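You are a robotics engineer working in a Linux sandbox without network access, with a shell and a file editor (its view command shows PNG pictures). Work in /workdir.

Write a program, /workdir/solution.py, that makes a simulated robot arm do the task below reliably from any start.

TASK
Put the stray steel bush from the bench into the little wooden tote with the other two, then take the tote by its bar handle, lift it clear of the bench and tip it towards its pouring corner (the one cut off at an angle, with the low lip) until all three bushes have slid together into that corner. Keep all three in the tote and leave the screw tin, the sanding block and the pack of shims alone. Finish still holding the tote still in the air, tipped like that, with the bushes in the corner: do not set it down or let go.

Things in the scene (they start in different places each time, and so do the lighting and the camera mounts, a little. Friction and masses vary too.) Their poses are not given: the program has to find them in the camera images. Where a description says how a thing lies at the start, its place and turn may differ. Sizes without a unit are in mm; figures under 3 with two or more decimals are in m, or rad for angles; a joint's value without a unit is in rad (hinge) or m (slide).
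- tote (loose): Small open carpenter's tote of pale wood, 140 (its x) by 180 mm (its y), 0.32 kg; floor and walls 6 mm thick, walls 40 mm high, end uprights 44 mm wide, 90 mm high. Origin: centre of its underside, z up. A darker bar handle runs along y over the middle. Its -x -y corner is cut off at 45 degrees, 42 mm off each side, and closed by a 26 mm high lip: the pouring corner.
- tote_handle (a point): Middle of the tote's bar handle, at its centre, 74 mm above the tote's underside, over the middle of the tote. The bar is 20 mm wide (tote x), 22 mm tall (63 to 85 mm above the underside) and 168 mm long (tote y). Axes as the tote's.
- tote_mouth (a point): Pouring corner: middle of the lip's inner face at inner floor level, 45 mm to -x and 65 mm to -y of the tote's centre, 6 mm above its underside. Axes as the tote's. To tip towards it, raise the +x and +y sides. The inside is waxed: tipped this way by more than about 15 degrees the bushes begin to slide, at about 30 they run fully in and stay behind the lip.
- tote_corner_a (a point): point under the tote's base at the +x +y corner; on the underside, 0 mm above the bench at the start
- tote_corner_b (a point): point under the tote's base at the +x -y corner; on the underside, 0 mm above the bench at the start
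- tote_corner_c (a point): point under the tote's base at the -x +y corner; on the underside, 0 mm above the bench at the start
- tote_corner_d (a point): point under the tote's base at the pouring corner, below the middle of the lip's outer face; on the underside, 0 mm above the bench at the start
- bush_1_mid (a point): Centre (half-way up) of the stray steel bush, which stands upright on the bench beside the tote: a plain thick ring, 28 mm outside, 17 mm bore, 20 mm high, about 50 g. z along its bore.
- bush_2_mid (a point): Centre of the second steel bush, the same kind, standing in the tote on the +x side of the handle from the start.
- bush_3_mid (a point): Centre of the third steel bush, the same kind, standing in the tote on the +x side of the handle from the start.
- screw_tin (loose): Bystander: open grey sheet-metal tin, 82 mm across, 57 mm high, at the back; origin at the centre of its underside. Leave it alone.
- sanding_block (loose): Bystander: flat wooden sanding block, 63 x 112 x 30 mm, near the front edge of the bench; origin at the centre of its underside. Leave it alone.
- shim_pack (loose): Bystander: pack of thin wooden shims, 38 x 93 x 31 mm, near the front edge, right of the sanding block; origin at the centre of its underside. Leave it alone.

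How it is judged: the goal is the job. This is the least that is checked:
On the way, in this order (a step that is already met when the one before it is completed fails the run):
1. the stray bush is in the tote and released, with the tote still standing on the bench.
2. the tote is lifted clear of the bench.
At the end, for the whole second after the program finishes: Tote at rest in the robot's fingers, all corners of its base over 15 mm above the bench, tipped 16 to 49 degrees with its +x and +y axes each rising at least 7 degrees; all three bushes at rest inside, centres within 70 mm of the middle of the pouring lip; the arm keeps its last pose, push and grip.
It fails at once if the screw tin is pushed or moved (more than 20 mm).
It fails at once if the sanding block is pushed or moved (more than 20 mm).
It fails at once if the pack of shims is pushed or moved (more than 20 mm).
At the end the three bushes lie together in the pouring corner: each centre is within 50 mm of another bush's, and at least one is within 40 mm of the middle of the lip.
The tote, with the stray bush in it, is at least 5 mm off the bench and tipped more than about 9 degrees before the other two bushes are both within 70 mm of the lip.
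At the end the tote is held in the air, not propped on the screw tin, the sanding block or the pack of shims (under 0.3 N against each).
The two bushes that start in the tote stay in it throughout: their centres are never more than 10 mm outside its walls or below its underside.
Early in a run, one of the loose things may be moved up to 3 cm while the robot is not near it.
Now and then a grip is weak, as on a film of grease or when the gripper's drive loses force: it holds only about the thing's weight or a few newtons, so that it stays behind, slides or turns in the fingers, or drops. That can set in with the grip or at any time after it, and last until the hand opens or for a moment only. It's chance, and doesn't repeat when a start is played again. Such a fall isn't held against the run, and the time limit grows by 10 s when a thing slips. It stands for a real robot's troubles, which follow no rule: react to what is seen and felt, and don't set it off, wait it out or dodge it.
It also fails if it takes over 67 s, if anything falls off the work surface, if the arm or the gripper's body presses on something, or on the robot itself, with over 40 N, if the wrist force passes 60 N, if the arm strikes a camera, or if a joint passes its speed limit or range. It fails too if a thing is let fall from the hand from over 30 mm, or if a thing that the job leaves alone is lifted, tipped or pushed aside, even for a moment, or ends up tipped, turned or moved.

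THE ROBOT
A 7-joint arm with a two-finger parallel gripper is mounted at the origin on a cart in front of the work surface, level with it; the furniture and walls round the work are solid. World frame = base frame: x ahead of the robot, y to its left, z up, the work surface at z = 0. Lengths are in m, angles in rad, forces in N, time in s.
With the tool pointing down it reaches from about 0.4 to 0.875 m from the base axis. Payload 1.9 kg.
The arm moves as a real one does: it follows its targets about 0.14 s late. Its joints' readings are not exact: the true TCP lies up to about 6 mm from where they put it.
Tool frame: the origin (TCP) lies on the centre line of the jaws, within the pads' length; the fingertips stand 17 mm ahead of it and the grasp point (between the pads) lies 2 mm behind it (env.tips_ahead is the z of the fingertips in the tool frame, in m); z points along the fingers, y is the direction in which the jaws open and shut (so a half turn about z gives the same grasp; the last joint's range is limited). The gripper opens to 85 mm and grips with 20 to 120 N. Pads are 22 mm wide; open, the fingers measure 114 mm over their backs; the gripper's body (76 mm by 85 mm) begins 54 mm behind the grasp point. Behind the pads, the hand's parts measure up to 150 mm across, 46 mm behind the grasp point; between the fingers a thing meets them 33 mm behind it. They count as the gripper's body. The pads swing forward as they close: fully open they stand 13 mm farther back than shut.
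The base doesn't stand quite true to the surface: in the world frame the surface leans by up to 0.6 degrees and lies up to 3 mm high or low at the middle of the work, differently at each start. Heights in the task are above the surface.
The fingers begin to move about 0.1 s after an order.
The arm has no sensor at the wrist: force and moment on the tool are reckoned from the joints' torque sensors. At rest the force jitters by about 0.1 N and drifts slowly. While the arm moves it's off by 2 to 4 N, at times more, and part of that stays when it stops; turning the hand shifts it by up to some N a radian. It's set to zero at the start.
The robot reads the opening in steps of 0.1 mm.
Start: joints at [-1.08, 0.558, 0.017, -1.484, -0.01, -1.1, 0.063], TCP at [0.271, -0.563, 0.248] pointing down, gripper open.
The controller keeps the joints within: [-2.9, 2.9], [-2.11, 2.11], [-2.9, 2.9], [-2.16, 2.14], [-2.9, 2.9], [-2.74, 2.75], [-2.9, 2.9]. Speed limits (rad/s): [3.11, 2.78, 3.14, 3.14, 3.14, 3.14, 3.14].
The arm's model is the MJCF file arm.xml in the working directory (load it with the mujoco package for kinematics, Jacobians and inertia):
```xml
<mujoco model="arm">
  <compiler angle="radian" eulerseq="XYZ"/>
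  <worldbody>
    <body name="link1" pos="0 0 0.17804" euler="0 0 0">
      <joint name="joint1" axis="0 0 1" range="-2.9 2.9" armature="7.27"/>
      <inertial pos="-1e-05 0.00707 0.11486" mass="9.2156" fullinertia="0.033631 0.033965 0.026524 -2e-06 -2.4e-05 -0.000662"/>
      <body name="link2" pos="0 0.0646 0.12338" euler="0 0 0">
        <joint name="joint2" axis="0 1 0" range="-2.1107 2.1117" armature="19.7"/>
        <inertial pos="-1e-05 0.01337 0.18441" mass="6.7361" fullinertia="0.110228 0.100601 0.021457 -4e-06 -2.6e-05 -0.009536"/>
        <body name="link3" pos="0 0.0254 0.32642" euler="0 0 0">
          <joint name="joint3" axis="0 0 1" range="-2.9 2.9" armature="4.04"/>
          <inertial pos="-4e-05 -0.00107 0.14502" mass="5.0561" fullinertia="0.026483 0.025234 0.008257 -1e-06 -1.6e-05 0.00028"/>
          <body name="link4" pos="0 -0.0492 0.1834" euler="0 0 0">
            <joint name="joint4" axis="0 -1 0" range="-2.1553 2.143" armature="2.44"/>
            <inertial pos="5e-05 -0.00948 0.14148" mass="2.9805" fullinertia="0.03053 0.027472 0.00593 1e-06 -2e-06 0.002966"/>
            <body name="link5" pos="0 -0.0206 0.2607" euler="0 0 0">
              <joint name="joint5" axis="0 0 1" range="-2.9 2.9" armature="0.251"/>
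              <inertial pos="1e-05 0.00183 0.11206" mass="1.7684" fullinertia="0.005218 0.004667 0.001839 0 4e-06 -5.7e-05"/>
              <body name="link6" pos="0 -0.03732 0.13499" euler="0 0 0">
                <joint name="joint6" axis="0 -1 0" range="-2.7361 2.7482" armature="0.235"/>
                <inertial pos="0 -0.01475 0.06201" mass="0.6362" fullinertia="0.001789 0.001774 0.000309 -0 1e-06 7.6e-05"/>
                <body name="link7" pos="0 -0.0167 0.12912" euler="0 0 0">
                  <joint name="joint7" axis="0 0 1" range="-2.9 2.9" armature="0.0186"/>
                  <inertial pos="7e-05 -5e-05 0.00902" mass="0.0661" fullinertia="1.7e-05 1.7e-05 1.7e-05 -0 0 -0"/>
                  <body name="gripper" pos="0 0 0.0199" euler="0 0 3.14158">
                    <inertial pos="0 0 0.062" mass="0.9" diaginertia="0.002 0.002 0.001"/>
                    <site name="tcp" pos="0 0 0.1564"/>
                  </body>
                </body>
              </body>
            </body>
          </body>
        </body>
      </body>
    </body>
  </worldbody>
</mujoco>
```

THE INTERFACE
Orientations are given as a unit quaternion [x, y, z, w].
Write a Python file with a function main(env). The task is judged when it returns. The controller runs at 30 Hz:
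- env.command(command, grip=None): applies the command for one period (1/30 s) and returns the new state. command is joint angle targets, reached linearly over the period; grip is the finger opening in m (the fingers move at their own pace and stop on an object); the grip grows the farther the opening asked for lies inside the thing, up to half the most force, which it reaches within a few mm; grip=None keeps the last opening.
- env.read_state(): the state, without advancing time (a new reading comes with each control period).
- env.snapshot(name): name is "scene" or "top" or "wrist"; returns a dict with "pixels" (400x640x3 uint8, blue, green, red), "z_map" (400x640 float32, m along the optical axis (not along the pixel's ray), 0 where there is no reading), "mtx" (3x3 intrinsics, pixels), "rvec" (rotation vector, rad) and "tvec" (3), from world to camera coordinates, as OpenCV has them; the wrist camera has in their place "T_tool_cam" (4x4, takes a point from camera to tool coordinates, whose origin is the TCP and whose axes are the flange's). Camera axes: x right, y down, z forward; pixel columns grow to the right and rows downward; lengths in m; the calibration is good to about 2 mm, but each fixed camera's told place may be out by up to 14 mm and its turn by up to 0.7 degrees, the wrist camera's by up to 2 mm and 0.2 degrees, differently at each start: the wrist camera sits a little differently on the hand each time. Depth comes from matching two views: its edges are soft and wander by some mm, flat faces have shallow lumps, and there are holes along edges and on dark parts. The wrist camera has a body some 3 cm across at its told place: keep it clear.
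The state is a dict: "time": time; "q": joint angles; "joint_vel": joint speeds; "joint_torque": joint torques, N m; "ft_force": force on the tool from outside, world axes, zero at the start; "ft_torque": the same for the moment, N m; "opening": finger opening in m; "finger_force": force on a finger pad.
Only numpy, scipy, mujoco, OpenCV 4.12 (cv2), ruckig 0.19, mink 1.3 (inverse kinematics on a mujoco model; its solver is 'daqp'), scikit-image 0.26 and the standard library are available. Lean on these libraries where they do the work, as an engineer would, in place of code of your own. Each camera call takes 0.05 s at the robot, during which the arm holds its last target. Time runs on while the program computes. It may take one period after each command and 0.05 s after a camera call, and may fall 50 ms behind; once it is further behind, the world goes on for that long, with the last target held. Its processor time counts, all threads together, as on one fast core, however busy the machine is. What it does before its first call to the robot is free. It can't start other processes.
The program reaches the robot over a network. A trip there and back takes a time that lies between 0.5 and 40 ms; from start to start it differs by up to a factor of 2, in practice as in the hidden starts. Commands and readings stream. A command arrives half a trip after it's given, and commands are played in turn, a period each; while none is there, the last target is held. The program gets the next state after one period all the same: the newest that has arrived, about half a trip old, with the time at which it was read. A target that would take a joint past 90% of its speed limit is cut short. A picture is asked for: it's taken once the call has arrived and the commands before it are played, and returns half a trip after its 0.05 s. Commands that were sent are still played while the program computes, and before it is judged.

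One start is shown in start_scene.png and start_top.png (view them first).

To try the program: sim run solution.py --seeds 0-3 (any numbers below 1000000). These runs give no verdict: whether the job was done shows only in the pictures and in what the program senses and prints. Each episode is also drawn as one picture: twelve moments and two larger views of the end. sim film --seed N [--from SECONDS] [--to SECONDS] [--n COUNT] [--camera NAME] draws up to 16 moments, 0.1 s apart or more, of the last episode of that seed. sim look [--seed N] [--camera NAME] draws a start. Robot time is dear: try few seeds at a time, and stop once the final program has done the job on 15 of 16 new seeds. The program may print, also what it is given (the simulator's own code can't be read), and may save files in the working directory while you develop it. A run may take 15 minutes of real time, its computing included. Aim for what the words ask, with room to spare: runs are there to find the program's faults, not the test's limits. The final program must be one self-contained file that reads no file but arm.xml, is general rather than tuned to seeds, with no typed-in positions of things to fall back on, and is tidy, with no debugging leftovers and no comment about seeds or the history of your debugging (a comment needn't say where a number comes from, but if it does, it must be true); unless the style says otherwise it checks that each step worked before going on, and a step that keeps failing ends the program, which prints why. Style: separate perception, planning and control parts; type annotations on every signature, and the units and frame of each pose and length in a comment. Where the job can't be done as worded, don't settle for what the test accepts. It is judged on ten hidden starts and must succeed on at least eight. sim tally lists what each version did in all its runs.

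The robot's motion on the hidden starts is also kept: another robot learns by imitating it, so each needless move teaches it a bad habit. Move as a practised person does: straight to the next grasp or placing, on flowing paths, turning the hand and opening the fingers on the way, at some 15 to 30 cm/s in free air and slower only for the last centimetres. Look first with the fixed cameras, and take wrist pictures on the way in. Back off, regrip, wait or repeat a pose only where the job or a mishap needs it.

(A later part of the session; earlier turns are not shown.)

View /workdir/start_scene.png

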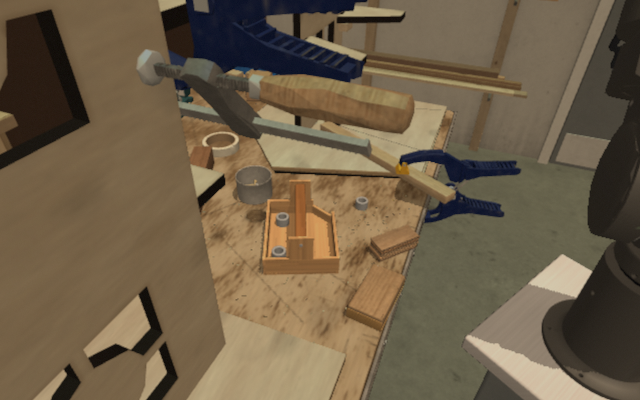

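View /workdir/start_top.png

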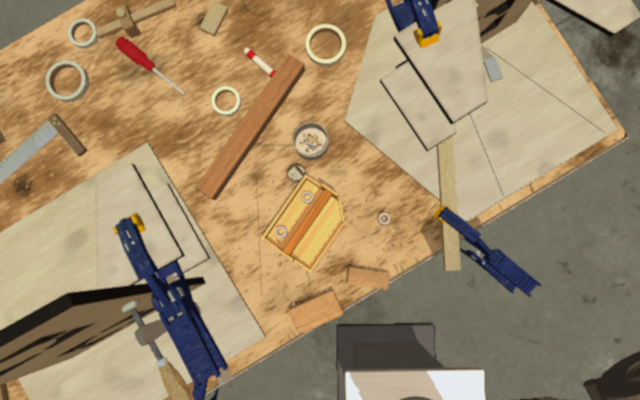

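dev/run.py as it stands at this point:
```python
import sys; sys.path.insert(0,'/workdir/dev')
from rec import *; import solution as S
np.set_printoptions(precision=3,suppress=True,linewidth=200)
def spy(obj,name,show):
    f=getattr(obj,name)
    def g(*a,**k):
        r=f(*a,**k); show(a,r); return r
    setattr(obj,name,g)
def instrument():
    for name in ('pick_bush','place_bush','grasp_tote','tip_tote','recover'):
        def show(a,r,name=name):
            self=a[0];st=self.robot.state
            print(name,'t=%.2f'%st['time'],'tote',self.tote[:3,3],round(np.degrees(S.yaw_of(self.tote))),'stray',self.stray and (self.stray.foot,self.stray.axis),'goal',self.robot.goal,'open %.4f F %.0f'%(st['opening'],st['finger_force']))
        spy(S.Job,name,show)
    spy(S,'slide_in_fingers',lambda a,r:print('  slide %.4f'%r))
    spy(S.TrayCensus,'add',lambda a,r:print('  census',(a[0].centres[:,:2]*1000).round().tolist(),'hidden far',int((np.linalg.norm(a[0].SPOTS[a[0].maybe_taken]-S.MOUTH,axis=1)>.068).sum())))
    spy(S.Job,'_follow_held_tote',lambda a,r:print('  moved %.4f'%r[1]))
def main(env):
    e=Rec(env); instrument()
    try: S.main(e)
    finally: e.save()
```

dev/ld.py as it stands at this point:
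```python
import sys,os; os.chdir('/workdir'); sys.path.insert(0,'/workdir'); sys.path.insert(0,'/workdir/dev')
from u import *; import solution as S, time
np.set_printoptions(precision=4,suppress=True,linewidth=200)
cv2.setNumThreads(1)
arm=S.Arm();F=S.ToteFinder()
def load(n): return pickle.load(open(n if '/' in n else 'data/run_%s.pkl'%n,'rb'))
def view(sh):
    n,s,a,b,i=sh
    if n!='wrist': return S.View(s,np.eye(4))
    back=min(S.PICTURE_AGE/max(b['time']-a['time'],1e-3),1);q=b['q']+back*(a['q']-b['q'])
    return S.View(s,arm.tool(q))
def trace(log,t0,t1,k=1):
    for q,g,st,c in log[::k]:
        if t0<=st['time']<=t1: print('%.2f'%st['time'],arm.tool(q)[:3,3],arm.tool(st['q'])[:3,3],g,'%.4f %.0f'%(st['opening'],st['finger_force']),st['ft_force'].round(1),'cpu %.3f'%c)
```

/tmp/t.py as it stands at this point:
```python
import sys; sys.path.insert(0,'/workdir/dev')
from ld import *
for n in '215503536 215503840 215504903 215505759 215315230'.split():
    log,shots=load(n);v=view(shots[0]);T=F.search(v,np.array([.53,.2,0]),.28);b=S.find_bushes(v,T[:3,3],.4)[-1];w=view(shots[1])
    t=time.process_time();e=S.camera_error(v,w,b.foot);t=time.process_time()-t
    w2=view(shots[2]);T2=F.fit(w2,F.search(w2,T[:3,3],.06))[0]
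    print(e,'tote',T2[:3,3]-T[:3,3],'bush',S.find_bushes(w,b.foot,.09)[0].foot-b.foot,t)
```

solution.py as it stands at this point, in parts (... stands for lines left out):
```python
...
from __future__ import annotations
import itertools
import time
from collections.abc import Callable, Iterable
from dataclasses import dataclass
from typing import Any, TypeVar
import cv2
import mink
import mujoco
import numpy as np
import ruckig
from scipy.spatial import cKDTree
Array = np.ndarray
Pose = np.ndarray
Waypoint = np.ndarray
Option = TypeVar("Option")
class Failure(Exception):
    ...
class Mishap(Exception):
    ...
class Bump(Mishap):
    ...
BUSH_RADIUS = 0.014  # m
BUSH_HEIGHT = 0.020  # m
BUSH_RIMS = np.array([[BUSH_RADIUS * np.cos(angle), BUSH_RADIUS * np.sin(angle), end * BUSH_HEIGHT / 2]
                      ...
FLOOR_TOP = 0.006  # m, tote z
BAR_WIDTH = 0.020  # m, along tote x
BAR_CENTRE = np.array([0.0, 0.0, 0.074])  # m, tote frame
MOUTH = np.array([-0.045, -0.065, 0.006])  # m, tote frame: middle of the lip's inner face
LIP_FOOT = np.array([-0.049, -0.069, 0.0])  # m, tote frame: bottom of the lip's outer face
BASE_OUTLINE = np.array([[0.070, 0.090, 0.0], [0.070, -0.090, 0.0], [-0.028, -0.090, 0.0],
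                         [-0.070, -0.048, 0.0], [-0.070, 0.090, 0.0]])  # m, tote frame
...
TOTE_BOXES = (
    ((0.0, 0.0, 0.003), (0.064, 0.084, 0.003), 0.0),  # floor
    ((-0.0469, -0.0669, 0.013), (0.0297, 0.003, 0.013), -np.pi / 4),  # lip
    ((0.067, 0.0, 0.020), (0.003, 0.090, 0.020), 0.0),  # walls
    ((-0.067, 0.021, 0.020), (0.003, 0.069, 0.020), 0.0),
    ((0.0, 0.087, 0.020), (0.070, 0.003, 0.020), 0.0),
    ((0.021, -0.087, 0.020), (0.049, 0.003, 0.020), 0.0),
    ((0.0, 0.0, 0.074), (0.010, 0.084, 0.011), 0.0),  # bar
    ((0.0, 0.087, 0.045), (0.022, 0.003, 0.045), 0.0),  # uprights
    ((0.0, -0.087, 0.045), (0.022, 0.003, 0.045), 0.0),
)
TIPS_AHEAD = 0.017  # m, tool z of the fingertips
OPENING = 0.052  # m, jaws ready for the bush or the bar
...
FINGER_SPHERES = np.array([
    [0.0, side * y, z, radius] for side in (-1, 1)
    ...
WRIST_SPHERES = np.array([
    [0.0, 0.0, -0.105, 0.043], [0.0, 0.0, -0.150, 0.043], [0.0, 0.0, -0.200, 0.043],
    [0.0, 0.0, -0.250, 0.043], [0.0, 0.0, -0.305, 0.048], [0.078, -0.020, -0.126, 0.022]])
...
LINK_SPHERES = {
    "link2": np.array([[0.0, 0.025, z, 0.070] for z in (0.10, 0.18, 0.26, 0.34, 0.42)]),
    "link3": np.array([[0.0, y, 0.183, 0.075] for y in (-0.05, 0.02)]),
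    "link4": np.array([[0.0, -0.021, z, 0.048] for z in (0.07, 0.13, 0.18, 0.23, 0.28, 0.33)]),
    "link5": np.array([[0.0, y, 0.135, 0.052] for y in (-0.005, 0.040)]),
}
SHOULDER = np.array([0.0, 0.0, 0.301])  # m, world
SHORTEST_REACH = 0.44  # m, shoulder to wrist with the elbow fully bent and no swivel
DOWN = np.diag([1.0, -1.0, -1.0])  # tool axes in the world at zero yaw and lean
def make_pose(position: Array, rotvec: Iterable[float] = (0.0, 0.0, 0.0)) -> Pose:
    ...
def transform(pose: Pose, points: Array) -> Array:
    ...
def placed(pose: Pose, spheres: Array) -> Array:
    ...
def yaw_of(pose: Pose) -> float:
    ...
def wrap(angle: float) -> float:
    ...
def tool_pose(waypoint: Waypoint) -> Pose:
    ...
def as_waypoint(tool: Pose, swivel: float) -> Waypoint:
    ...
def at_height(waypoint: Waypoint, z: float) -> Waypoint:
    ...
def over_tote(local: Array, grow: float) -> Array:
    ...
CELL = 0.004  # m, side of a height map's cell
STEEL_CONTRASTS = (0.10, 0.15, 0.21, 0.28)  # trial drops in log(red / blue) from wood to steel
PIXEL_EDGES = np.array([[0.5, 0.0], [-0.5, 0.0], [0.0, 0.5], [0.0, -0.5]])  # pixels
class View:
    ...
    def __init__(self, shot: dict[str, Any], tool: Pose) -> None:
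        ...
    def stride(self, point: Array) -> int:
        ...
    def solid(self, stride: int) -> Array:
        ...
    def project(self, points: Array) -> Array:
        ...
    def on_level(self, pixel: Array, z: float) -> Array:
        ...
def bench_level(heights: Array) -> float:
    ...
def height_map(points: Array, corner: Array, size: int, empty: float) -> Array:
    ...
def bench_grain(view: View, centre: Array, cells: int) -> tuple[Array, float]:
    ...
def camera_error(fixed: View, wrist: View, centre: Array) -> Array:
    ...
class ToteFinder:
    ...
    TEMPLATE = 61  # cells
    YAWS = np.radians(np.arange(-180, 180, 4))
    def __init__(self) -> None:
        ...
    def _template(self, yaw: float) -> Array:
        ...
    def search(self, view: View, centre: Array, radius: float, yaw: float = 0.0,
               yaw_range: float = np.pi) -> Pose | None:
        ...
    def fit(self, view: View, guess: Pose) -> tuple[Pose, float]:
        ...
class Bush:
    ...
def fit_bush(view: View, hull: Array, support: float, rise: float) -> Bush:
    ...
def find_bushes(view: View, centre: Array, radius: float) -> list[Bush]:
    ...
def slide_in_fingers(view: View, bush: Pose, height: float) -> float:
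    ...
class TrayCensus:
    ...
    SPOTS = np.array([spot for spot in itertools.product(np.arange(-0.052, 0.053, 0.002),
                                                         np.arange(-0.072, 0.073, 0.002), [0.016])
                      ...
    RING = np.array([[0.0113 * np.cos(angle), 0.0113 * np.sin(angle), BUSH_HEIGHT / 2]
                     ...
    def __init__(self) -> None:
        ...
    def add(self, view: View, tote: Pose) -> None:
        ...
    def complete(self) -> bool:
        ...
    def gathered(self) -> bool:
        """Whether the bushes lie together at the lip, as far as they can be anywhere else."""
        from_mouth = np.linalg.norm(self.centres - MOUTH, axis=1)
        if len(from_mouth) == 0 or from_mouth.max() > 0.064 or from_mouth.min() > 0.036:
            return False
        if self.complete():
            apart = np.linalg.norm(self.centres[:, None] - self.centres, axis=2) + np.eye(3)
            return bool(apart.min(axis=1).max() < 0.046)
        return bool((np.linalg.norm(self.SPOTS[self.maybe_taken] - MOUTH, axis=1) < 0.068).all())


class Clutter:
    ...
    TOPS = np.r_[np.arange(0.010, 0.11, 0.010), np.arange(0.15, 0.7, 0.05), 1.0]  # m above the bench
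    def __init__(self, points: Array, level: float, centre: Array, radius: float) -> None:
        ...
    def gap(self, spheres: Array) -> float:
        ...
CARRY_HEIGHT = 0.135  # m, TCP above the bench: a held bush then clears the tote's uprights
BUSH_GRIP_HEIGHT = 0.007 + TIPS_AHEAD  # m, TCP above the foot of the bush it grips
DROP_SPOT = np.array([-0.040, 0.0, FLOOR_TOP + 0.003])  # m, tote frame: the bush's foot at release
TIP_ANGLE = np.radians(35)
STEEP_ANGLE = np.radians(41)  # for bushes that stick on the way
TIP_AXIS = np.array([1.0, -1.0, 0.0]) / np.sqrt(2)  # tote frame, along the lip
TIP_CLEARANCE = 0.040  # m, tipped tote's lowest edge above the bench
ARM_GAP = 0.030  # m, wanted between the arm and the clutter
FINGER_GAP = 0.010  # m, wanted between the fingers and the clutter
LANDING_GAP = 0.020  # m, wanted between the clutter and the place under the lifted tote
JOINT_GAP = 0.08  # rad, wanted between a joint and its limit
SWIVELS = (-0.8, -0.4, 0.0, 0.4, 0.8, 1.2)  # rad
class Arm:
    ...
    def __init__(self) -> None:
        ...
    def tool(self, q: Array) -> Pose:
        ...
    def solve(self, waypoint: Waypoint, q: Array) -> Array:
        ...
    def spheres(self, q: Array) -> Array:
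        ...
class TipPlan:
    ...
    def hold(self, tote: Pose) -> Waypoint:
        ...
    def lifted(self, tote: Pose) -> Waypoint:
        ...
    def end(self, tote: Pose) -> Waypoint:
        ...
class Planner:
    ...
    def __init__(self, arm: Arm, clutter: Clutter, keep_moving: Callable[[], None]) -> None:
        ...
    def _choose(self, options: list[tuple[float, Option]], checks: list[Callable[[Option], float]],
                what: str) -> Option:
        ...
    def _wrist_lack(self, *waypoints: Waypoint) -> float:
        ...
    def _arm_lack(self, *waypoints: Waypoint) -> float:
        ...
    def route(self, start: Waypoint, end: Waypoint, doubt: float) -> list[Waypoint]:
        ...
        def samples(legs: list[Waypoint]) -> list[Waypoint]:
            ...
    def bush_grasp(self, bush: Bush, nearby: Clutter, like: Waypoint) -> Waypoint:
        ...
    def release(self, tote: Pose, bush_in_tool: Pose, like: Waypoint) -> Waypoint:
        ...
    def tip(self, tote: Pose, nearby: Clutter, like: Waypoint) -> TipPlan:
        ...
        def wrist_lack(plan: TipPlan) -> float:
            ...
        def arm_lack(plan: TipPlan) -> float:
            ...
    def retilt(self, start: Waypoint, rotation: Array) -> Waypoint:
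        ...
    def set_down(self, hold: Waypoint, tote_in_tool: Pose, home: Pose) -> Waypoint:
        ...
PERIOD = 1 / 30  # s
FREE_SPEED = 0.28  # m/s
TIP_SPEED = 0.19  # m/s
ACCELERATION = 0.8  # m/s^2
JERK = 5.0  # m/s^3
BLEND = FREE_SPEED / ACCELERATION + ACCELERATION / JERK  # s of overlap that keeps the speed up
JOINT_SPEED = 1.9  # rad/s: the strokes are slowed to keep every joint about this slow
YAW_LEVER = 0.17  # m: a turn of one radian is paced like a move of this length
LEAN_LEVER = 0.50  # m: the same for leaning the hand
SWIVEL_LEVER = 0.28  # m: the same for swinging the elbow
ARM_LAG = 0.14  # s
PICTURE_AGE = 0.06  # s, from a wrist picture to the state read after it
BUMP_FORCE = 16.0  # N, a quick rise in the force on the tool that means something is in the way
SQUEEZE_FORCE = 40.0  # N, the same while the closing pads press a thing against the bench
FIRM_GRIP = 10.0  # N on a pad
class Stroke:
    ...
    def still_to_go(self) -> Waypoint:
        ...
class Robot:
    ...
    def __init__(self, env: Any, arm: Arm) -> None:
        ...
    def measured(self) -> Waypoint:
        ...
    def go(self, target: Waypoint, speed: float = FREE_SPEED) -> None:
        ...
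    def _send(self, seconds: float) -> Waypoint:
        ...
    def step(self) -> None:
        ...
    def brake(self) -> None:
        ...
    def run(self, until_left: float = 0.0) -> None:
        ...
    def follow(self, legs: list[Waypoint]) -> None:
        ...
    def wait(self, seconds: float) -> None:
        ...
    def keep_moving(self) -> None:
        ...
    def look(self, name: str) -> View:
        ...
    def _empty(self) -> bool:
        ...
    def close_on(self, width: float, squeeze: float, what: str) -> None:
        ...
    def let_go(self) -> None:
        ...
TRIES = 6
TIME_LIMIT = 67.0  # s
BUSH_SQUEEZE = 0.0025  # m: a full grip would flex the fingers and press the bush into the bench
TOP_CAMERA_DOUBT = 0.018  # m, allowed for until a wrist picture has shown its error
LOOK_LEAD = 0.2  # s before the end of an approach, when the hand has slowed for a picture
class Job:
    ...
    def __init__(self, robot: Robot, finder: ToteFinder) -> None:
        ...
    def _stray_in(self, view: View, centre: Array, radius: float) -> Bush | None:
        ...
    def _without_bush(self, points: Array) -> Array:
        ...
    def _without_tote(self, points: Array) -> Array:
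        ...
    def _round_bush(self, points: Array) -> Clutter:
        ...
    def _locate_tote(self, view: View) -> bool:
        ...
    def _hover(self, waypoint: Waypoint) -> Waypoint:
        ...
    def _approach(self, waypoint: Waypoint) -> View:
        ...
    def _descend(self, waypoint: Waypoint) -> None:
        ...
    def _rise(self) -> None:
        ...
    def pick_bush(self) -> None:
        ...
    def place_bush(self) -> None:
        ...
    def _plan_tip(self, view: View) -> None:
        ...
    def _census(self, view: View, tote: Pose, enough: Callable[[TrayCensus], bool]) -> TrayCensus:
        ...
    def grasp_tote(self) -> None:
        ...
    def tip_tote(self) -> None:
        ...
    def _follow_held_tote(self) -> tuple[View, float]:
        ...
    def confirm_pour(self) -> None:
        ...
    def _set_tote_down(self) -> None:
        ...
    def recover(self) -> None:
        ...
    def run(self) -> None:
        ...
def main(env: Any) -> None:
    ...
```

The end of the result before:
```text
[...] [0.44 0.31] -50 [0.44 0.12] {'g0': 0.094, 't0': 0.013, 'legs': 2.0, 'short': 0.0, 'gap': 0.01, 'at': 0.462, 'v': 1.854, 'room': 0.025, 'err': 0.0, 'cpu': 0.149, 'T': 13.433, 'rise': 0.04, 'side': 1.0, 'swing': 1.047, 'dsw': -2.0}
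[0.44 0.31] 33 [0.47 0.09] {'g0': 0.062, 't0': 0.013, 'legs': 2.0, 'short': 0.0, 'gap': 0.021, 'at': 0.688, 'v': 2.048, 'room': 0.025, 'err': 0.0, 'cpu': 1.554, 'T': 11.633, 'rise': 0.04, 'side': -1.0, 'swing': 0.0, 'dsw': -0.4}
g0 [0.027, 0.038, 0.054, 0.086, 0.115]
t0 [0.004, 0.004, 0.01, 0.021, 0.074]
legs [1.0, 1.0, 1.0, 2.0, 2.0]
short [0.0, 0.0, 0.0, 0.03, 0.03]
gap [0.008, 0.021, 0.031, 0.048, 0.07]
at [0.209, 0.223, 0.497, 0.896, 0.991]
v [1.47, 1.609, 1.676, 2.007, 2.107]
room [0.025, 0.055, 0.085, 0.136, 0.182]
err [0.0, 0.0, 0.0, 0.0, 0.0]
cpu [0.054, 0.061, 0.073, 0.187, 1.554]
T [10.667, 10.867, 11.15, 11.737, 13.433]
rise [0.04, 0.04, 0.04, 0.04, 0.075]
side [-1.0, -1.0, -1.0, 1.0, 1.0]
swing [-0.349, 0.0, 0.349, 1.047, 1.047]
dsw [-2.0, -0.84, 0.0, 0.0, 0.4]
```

```bash
cd /workdir; python - <<'E'
s=open('solution.py').read()
def rep(a,b):
    global s
    assert s.count(a)==1,(s.count(a),a); s=s.replace(a,b)
rep('''        """Whether the bushes lie together at the lip, as far as they can be anywhere else."""''','''        """Whether the bushes lie together at the lip, with none left on the way along the low walls."""''')
rep('''        return bool((np.linalg.norm(self.SPOTS[self.maybe_taken] - MOUTH, axis=1) < 0.068).all())''','''        unseen = self.SPOTS[self.maybe_taken & ((self.SPOTS[:, 0] < -0.049) | (self.SPOTS[:, 1] < -0.069))]
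        return bool((np.linalg.norm(unseen - MOUTH, axis=1) < 0.068).all())''')
open('solution.py','w').write(s)
E
cat > dev/fault.py <<'E'
import sys; sys.path.insert(0,'/workdir/dev')
from run import *
class Faulty(Rec):
    """Loosens the fingers for `ticks` periods, `delay` s after the grip on `thing` has closed."""
    def __init__(s,env,faults): super().__init__(env); s.faults=list(faults); s.t0=None; s.left=0
    def command(s,q,grip=None):
        st=s.env.read_state()
        if s.faults and not s.left:
            thing,delay,opening,ticks=s.faults[0]
            on=grip is not None and (grip==0.0 if thing=='tote' else 0.01<grip<0.03) and st['finger_force']>10
            if on and s.t0 is None: s.t0=st['time']
            if s.t0 is not None and st['time']>s.t0+delay:
                s.left,s.open=ticks,opening; s.faults.pop(0); s.t0=None; print('FAULT',thing,st['time'])
        if s.left: s.left-=1; grip=s.open
        return super().command(q,grip)
def go(env,faults):
    e=Faulty(env,faults); instrument()
    try: S.main(e)
    finally: e.save()
E
mk(){ printf "import sys; sys.path.insert(0,'/workdir/dev')\nimport fault\ndef main(env): fault.go(env,$2)\n" > dev/f_$1.py; }
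mk a "[('bush',0.2,0.031,8),('tote',0.3,0.026,10)]"
mk b "[('bush',0.95,0.034,6),('tote',2.3,0.028,8)]"
mk c "[('bush',1.5,0.034,6),('tote',1.5,0.0205,2)]"
(sim run dev/f_a.py --seeds 5 > /tmp/oa & sim run dev/f_b.py --seeds 6 > /tmp/ob & sim run dev/f_c.py --seeds 7 > /tmp/oc; wait); cat /tmp/oa /tmp/ob /tmp/oc
```

```text
seed 5: ran (22.73 s, 0.34 s of it while the program computed)
  peaks (forces smoothed over 0.04 s; joint_speed as a share of its limit): {'wrist_N': 18.12, 'joint_speed': 0.6}
  printed:
    FAULT bush 4.4333
    pick_bush t=4.80 tote [0.54  0.296 0.005] -24 stray (array([0.449, 0.031, 0.   ]), None) goal [ 0.449  0.031  0.14  -0.     0.    -0.419 -0.4  ] open 0.0310 F 0
    At 5.1 s: the thing slipped out of the fingers.
    recover t=5.85 tote [0.54  0.297 0.004] -23 stray (array([ 0.445,  0.029, -0.   ]), None) goal [ 0.449  0.034  0.14  -0.     0.    -0.419 -0.384] open 0.0520 F 0
    pick_bush t=7.93 tote [0.54  0.297 0.004] -23 stray (array([ 0.445,  0.029, -0.   ]), None) goal [ 0.445  0.029  0.139 -0.     0.    -0.419 -0.4  ] open 0.0262 F 32
      slide 0.0011
    place_bush t=11.57 tote [0.54  0.295 0.004] -23 stray None goal [ 0.503  0.311  0.139  0.    -0.    -0.398  1.2  ] open 0.0520 F 0
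      census [[36.0, 64.0], [-36.0, -4.0], [30.0, -14.0]] hidden far 511
    grasp_tote t=13.99 tote [0.541 0.297 0.004] -23 stray None goal [ 0.541  0.297  0.078  0.    -0.     1.164  1.2  ] open 0.0191 F 60
    FAULT tote 14.2917
    At 15.0 s: the thing slipped out of the fingers.
    recover t=16.63 tote [0.536 0.295 0.004] -21 stray None goal [ 0.541  0.297  0.139  0.    -0.     1.164  1.2  ] open 0.0520 F 0
    grasp_tote t=18.27 tote [0.536 0.295 0.004] -21 stray None goal [ 0.536  0.295  0.078  0.    -0.     1.202  1.2  ] open 0.0190 F 59
    tip_tote t=20.57 tote [0.536 0.295 0.004] -21 stray None goal [ 0.53   0.238  0.153  0.607 -0.065  2.249  0.8  ] open 0.0190 F 63
      moved 0.0021
      moved 0.0005
      census [[-50.0, -38.0]] hidden far 845
      census [[-50.0, -38.0], [-52.0, -14.0], [-26.0, -44.0]] hidden far 673
    Done: tote tipped 35 degrees, 40 mm clear; bushes seen at [29. 52. 30.] mm from the lip.
    /workdir/data/run_215802664.pkl
seed 5 drawn, picture: /workdir/pics/film_30_5.png
1 run
seed 6: ran (30.43 s, 0.34 s of it while the program computed)
  peaks (forces smoothed over 0.04 s; joint_speed as a share of its limit): {'wrist_N': 20.28, 'joint_speed': 0.56}
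  printed:
    pick_bush t=5.15 tote [0.517 0.29  0.009] 10 stray (array([0.533, 0.084, 0.008]), None) goal [ 0.533  0.084  0.144 -0.    -0.     0.209  0.   ] open 0.0261 F 30
    FAULT bush 5.5167
    At 6.1 s: the thing slipped out of the fingers.
    recover t=6.63 tote [0.517 0.291 0.009] 10 stray (array([0.535, 0.11 , 0.007]), np.float64(0.5235987755982988)) goal [ 0.49   0.239  0.144 -0.    -0.     0.177  0.62 ] open 0.0520 F 0
    pick_bush t=9.68 tote [0.518 0.291 0.009] 10 stray (array([0.535, 0.11 , 0.008]), np.float64(1.8325957145940461)) goal [ 0.535  0.11   0.144 -0.    -0.     0.262  0.4  ] open 0.0186 F 50
      slide 0.0026
    place_bush t=12.43 tote [0.518 0.289 0.009] 10 stray None goal [ 0.478  0.282  0.144  0.    -0.     0.171  0.8  ] open 0.0520 F 0
      census [[34.0, -44.0], [-42.0, -4.0], [42.0, 56.0]] hidden far 598
    grasp_tote t=14.84 tote [0.517 0.293 0.009] 10 stray None goal [ 0.517  0.293  0.083  0.    -0.    -1.399  0.8  ] open 0.0190 F 61
    tip_tote t=17.14 tote [0.517 0.293 0.009] 10 stray None goal [ 0.537  0.213  0.157  0.59  -0.16  -1.05   0.8  ] open 0.0187 F 64
    FAULT tote 17.1417
      moved 0.0663
    At 17.9 s: the thing slipped out of the fingers.
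    recover t=20.22 tote [0.556 0.265 0.008] 27 stray (array([0.627, 0.3  , 0.01 ]), None) goal [ 0.517  0.293  0.144  0.    -0.    -1.399  0.8  ] open 0.0520 F 0
    At 22.0 s: the bush is not where it was seen.
    recover t=22.56 tote [0.556 0.262 0.009] 27 stray None goal [ 0.628  0.301  0.144 -0.067  0.08   0.696  0.8  ] open 0.0520 F 0
      census [[-44.0, -48.0], [-20.0, -66.0]] hidden far 380
      census [[-44.0, -48.0], [-20.0, -66.0], [-20.0, -34.0]] hidden far 77
    grasp_tote t=25.99 tote [0.556 0.264 0.009] 28 stray None goal [ 0.556  0.264  0.083  0.    -0.    -1.081  0.8  ] open 0.0190 F 61
    tip_tote t=28.29 tote [0.556 0.264 0.009] 28 stray None goal [ 0.539  0.209  0.157  0.584 -0.178 -1.081  0.8  ] open 0.0190 F 59
      moved 0.0021
      moved 0.0003
      census [[-40.0, -46.0], [-22.0, -68.0]] hidden far 1237
      census [[-40.0, -46.0], [-22.0, -68.0], [-26.0, -26.0]] hidden far 955
    Done: tote tipped 35 degrees, 39 mm clear; bushes seen at [22. 25. 45.] mm from the lip.
    /workdir/data/run_215814969.pkl
seed 6 drawn, picture: /workdir/pics/film_28_6.png
1 run
seed 7: ran (29.67 s, 0.26 s of it while the program computed)
  peaks (forces smoothed over 0.04 s; joint_speed as a share of its limit): {'wrist_N': 19.85, 'joint_speed': 0.5}
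  printed:
    At 4.8 s: the thing slipped out of the fingers.
    FAULT bush 5.7417
    recover t=5.94 tote [0.529 0.282 0.007] -37 stray (array([0.432, 0.055, 0.003]), None) goal [ 0.433  0.055  0.142 -0.     0.    -0.628 -0.4  ] open 0.0412 F 0
    At 8.0 s: the thing slipped out of the fingers.
    recover t=9.07 tote [0.529 0.282 0.007] -37 stray (array([0.431, 0.055, 0.003]), None) goal [ 0.432  0.055  0.142 -0.     0.    -0.628 -0.4  ] open 0.0520 F 0
    pick_bush t=10.97 tote [0.529 0.282 0.007] -37 stray (array([0.431, 0.055, 0.003]), None) goal [ 0.431  0.055  0.142 -0.     0.    -0.628 -0.4  ] open 0.0260 F 23
      slide 0.0016
    place_bush t=14.64 tote [0.53  0.28  0.007] -37 stray None goal [ 0.498  0.304  0.142  0.    -0.    -0.646  1.2  ] open 0.0520 F 0
      census [[-38.0, 0.0], [42.0, -38.0], [32.0, 36.0]] hidden far 518
    grasp_tote t=17.34 tote [0.531 0.282 0.007] -36 stray None goal [ 0.531  0.282  0.081  0.    -0.    -2.206  0.   ] open 0.0190 F 61
    FAULT tote 18.8417
    tip_tote t=19.64 tote [0.531 0.282 0.007] -36 stray None goal [ 0.552  0.235  0.155  0.569 -0.223 -1.159  0.   ] open 0.0182 F 63
      moved 0.0191
      moved 0.0003
    At 20.3 s: the tote is slipping in the fingers.
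    recover t=24.23 tote [0.531 0.282 0.007] -36 stray None goal [ 0.531  0.282  0.142  0.    -0.    -2.206  0.   ] open 0.0520 F 0
    grasp_tote t=25.39 tote [0.53  0.282 0.007] -36 stray None goal [ 0.53   0.282  0.081  0.    -0.    -2.2    0.   ] open 0.0190 F 61
    tip_tote t=27.69 tote [0.53  0.282 0.007] -36 stray None goal [ 0.552  0.235  0.155  0.57  -0.219 -1.153  0.   ] open 0.0190 F 59
      moved 0.0020
      moved 0.0007
      census [[-46.0, -44.0], [8.0, -70.0], [-20.0, -72.0]] hidden far 1257
    Done: tote tipped 36 degrees, 40 mm clear; bushes seen at [23. 54. 28.] mm from the lip.
    /workdir/data/run_215823547.pkl
seed 7 drawn, picture: /workdir/pics/film_29_7.png
1 run
```

```bash
cd /workdir; cat > /tmp/t.py <<'E'
import sys; sys.path.insert(0,'/workdir/dev')
from ld import *
log,shots=load('215823547');trace(log,4.2,5.0);print();trace(log,7.4,8.1);print();trace(log,10.3,10.9)
log,shots=load('215814969');ims=[]
for k,s in enumerate(shots):
    if 17<s[2]['time']<23 or 6<s[2]['time']<8.5:
        v=view(s);B=S.find_bushes(v,np.array([.55,.25,0]),.4);print(k,s[0],s[2]['time'],[(b.foot,b.axis,round(b.match,2)) for b in B])
        im=s[1]['pixels'].copy()
        for b in B: cv2.circle(im,tuple(v.project(b.foot).astype(int)),20,(0,0,255))
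        ims.append(im)
ims+=[ims[0]*0]*9
cv2.imwrite('/tmp/a.png',np.vstack([np.hstack(ims[i:i+3]) for i in (0,3,6)]))
E
python /tmp/t.py
```

View /tmp/a.png

```text
4.21 [0.4334 0.0554 0.0276] [0.4347 0.0571 0.0277] 0.025500000000000002 0.0260 22 [-0.1  4.2 13.8] cpu 0.001
4.24 [0.4334 0.0554 0.0276] [0.4347 0.0571 0.0277] 0.025500000000000002 0.0260 23 [-0.8  5.2 16.3] cpu 0.001
4.28 [0.4334 0.0554 0.0277] [0.4347 0.057  0.0277] 0.025500000000000002 0.0260 23 [-0.8  5.5 17.7] cpu 0.001
4.31 [0.4334 0.0554 0.0279] [0.4347 0.057  0.0277] 0.025500000000000002 0.0260 23 [-1.1  5.4 17.9] cpu 0.001
4.34 [0.4334 0.0554 0.0285] [0.4347 0.057  0.0277] 0.025500000000000002 0.0260 23 [-1.4  5.4 17.7] cpu 0.001
4.38 [0.4334 0.0554 0.0296] [0.4346 0.0569 0.0276] 0.025500000000000002 0.0260 23 [-0.9  1.3  2.5] cpu 0.001
4.41 [0.4334 0.0554 0.0315] [0.4347 0.0569 0.0276] 0.025500000000000002 0.0260 22 [-0.8  1.3  0.6] cpu 0.001
4.44 [0.4334 0.0554 0.0343] [0.4347 0.0569 0.0276] 0.025500000000000002 0.0260 22 [-0.6  1.2  1.1] cpu 0.001
4.47 [0.4334 0.0554 0.0379] [0.4346 0.0569 0.0277] 0.025500000000000002 0.0265 7 [ 0.4  1.4 -0.3] cpu 0.001
4.51 [0.4334 0.0554 0.0424] [0.4343 0.0569 0.0282] 0.025500000000000002 0.0266 5 [-0.6  1.8 -1.2] cpu 0.001
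4.54 [0.4334 0.0554 0.0479] [0.4341 0.0563 0.0295] 0.025500000000000002 0.0266 4 [-0.6  1.6 -1. ] cpu 0.001
4.58 [0.4334 0.0554 0.0542] [0.4336 0.0554 0.0318] 0.025500000000000002 0.0266 4 [-1.1  1.7 -1.7] cpu 0.001
4.61 [0.4334 0.0554 0.0612] [0.4332 0.0547 0.0352] 0.025500000000000002 0.0266 2 [-1.   2.1 -1.8] cpu 0.001
4.64 [0.4334 0.0554 0.0688] [0.4332 0.054  0.0394] 0.025500000000000002 0.0261 0 [-0.8  2.4 -1.3] cpu 0.001
4.67 [0.4334 0.0554 0.0768] [0.4333 0.0534 0.0445] 0.025500000000000002 0.0256 0 [-0.7  2.3 -1.9] cpu 0.001
4.71 [0.4334 0.0554 0.0837] [0.4335 0.0529 0.0503] 0.025500000000000002 0.0255 0 [-0.5  1.2 -1. ] cpu 0.001
4.74 [0.4334 0.0554 0.089 ] [0.4337 0.0526 0.0569] 0.025500000000000002 0.0255 0 [-0.7  0.7 -1.2] cpu 0.001
4.78 [0.4334 0.0554 0.0927] [0.4338 0.0525 0.0639] 0.025500000000000002 0.0255 0 [-1.2  0.1 -0.3] cpu 0.001
4.81 [0.4334 0.0554 0.0947] [0.4339 0.0525 0.071 ] 0.025500000000000002 0.0255 0 [-1.   0.8  1.1] cpu 0.001
4.84 [0.4334 0.0554 0.0955] [0.434  0.0526 0.0777] 0.025500000000000002 0.0255 0 [-0.4  1.1  1.1] cpu 0.001
4.88 [0.4334 0.0554 0.0955] [0.4341 0.0527 0.0835] 0.052 0.0255 0 [-0.6  0.9  0.8] cpu 0.001
4.91 [0.4334 0.0554 0.0955] [0.4342 0.0529 0.0882] 0.052 0.0255 0 [-0.6  0.3  0. ] cpu 0.001
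4.94 [0.4334 0.0554 0.0955] [0.4342 0.0529 0.0916] 0.052 0.0255 0 [-0.4  0.   0.3] cpu 0.001
4.97 [0.4334 0.0554 0.0955] [0.434  0.0528 0.0937] 0.052 0.0269 0 [-0.5  0.2  0.3] cpu 0.001

7.40 [0.4317 0.0552 0.0271] [0.4331 0.0571 0.027 ] 0.025500000000000002 0.0260 24 [-3.   4.7 17.2] cpu 0.001
7.43 [0.4317 0.0552 0.0273] [0.4331 0.0571 0.027 ] 0.025500000000000002 0.0260 24 [-2.8  4.8 17.6] cpu 0.001
7.47 [0.4317 0.0552 0.0279] [0.4331 0.0571 0.027 ] 0.025500000000000002 0.0260 24 [-2.9  4.8 17.3] cpu 0.001
7.50 [0.4317 0.0552 0.029 ] [0.4331 0.057  0.0269] 0.025500000000000002 0.0260 23 [-1.3  1.4  3.8] cpu 0.001
7.53 [0.4317 0.0552 0.0309] [0.4331 0.057  0.027 ] 0.025500000000000002 0.0260 23 [-1.3  1.1  1.9] cpu 0.001
7.57 [0.4317 0.0552 0.0337] [0.4331 0.057  0.027 ] 0.025500000000000002 0.0260 23 [-1.2  1.   2.6] cpu 0.001
7.60 [0.4317 0.0552 0.0373] [0.4328 0.0569 0.027 ] 0.025500000000000002 0.0265 7 [-1.1  1.   1.3] cpu 0.001
7.63 [0.4317 0.0552 0.0418] [0.4325 0.0569 0.0275] 0.025500000000000002 0.0267 2 [-0.6  1.3  0.5] cpu 0.001
7.67 [0.4317 0.0552 0.0473] [0.4323 0.0564 0.0288] 0.025500000000000002 0.0267 2 [0.1 1.5 0.3] cpu 0.001
7.70 [0.4317 0.0552 0.0535] [0.4318 0.0558 0.031 ] 0.025500000000000002 0.0267 1 [-0.8  1.5 -0.1] cpu 0.001
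7.73 [0.4317 0.0552 0.0606] [0.4315 0.0553 0.0343] 0.025500000000000002 0.0267 1 [-0.8  1.7 -0.8] cpu 0.001
7.77 [0.4317 0.0552 0.0682] [0.4314 0.0549 0.0384] 0.025500000000000002 0.0267 0 [-0.8  1.3 -1.3] cpu 0.001
7.80 [0.4317 0.0552 0.0762] [0.4316 0.0545 0.0434] 0.025500000000000002 0.0257 0 [-0.3  1.8 -0.8] cpu 0.001
7.83 [0.4317 0.0552 0.0831] [0.4317 0.054  0.0493] 0.025500000000000002 0.0255 0 [-0.5  1.  -2. ] cpu 0.001
7.87 [0.4317 0.0552 0.0884] [0.4319 0.0538 0.0558] 0.025500000000000002 0.0255 0 [-0.3  0.7 -1.4] cpu 0.001
7.90 [0.4317 0.0552 0.0921] [0.432  0.0537 0.0628] 0.025500000000000002 0.0255 0 [-1.3  0.3 -1.2] cpu 0.001
7.93 [0.4317 0.0552 0.0941] [0.4322 0.0538 0.0699] 0.025500000000000002 0.0255 0 [-1.4  0.9 -1.4] cpu 0.001
7.97 [0.4317 0.0552 0.0949] [0.4323 0.0539 0.0766] 0.025500000000000002 0.0255 0 [-1.3  0.9 -0. ] cpu 0.001
8.00 [0.4317 0.0552 0.0949] [0.4325 0.054  0.0825] 0.052 0.0255 0 [-0.8  0.2 -0.3] cpu 0.001
8.03 [0.4317 0.0552 0.0949] [0.4326 0.0542 0.0872] 0.052 0.0255 0 [ 0.  -0.  -0.1] cpu 0.001
8.07 [0.4317 0.0552 0.0949] [0.4326 0.0542 0.0906] 0.052 0.0255 0 [ 0.4 -0.2 -0.9] cpu 0.001
8.10 [0.4317 0.0552 0.0949] [0.4324 0.0541 0.0927] 0.052 0.0269 0 [-0.3  0.6 -1. ] cpu 0.001

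10.30 [0.4312 0.0554 0.027 ] [0.4335 0.0572 0.0275] 0.025500000000000002 0.0312 0 [-0.8  1.4  0.5] cpu 0.001
10.33 [0.4312 0.0554 0.027 ] [0.4329 0.0569 0.0273] 0.025500000000000002 0.0266 3 [0.1 2.4 2.1] cpu 0.001
10.37 [0.4312 0.0554 0.027 ] [0.4328 0.0567 0.0274] 0.025500000000000002 0.0260 23 [ 0.4  4.3 14.9] cpu 0.001
10.40 [0.4312 0.0554 0.027 ] [0.4328 0.0567 0.0273] 0.025500000000000002 0.0260 23 [-0.2  6.  17.4] cpu 0.001
10.43 [0.4312 0.0554 0.0271] [0.4328 0.0566 0.0273] 0.025500000000000002 0.0260 24 [-0.4  6.6 19.1] cpu 0.001
10.47 [0.4312 0.0554 0.0273] [0.4328 0.0566 0.0273] 0.025500000000000002 0.0260 24 [-0.8  6.7 19.5] cpu 0.001
10.50 [0.4312 0.0554 0.0279] [0.4329 0.0567 0.0273] 0.025500000000000002 0.0260 24 [-0.8  6.6 19.2] cpu 0.001
10.53 [0.4312 0.0554 0.029 ] [0.4329 0.0567 0.0273] 0.025500000000000002 0.0260 24 [-0.8  6.7 19.3] cpu 0.001
10.57 [0.4312 0.0554 0.0309] [0.4328 0.0566 0.0273] 0.025500000000000002 0.0260 24 [-0.6  6.7 19.2] cpu 0.001
10.60 [0.4312 0.0554 0.0337] [0.4329 0.0567 0.0273] 0.025500000000000002 0.0260 24 [-0.8  6.4 18.3] cpu 0.001
10.63 [0.4312 0.0554 0.0373] [0.4329 0.0567 0.0275] 0.025500000000000002 0.0260 22 [-1.5  1.5  2.3] cpu 0.001
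10.67 [0.4312 0.0554 0.0418] [0.4329 0.0567 0.0279] 0.025500000000000002 0.0260 23 [-0.9  1.9 -1. ] cpu 0.001
10.70 [0.4312 0.0554 0.0473] [0.4328 0.0562 0.0291] 0.025500000000000002 0.0260 23 [-0.3  1.  -2.1] cpu 0.001
10.73 [0.4312 0.0554 0.0536] [0.4321 0.0556 0.0312] 0.025500000000000002 0.0260 23 [-0.8  0.6 -2.7] cpu 0.001
10.77 [0.4312 0.0554 0.0606] [0.4316 0.055  0.0342] 0.025500000000000002 0.0260 23 [-1.   0.5 -2.2] cpu 0.001
10.80 [0.4312 0.0554 0.0682] [0.4314 0.0546 0.0382] 0.025500000000000002 0.0260 23 [-1.5  1.  -2.2] cpu 0.001
10.83 [0.4312 0.0554 0.0762] [0.4315 0.0541 0.0432] 0.025500000000000002 0.0260 23 [-0.8  1.8 -2.2] cpu 0.001
10.87 [0.4312 0.0554 0.0843] [0.4316 0.0537 0.049 ] 0.025500000000000002 0.0260 23 [-1.1  0.2 -2.8] cpu 0.001
10.90 [0.4312 0.0554 0.0925] [0.4318 0.0535 0.0555] 0.025500000000000002 0.0260 23 [ 0.2  1.1 -1.5] cpu 0.001
2 wrist 6.55 [(array([0.5587, 0.2547, 0.0147]), None, 0.94), (array([0.5507, 0.3561, 0.0152]), None, 0.91), (array([0.5353, 0.1097, 0.0074]), np.float64(0.5235987755982988), 0.93)]
3 wrist 7.4667 [(array([0.5591, 0.2561, 0.0146]), None, 0.91), (array([0.5513, 0.3562, 0.0149]), None, 0.89), (array([0.5353, 0.1097, 0.0075]), np.float64(1.8325957145940461), 0.91)]
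6 wrist 17.375 []
7 wrist 20.0583 [(array([0.558 , 0.2239, 0.0145]), None, 0.88), (array([0.5367, 0.2023, 0.0076]), np.float64(1.0471975511965976), 0.92), (array([0.5678, 0.1943, 0.0075]), np.float64(2.0943951023931953), 0.82)]
8 top 20.1333 [(array([0.5526, 0.2188, 0.0182]), None, 0.86), (array([0.5625, 0.19  , 0.0121]), None, 0.9), (array([0.6267, 0.2999, 0.0103]), None, 0.78)]
9 wrist 21.9 []
10 wrist 22.3167 []
11 top 22.4 []
12 scene 22.475 []
```

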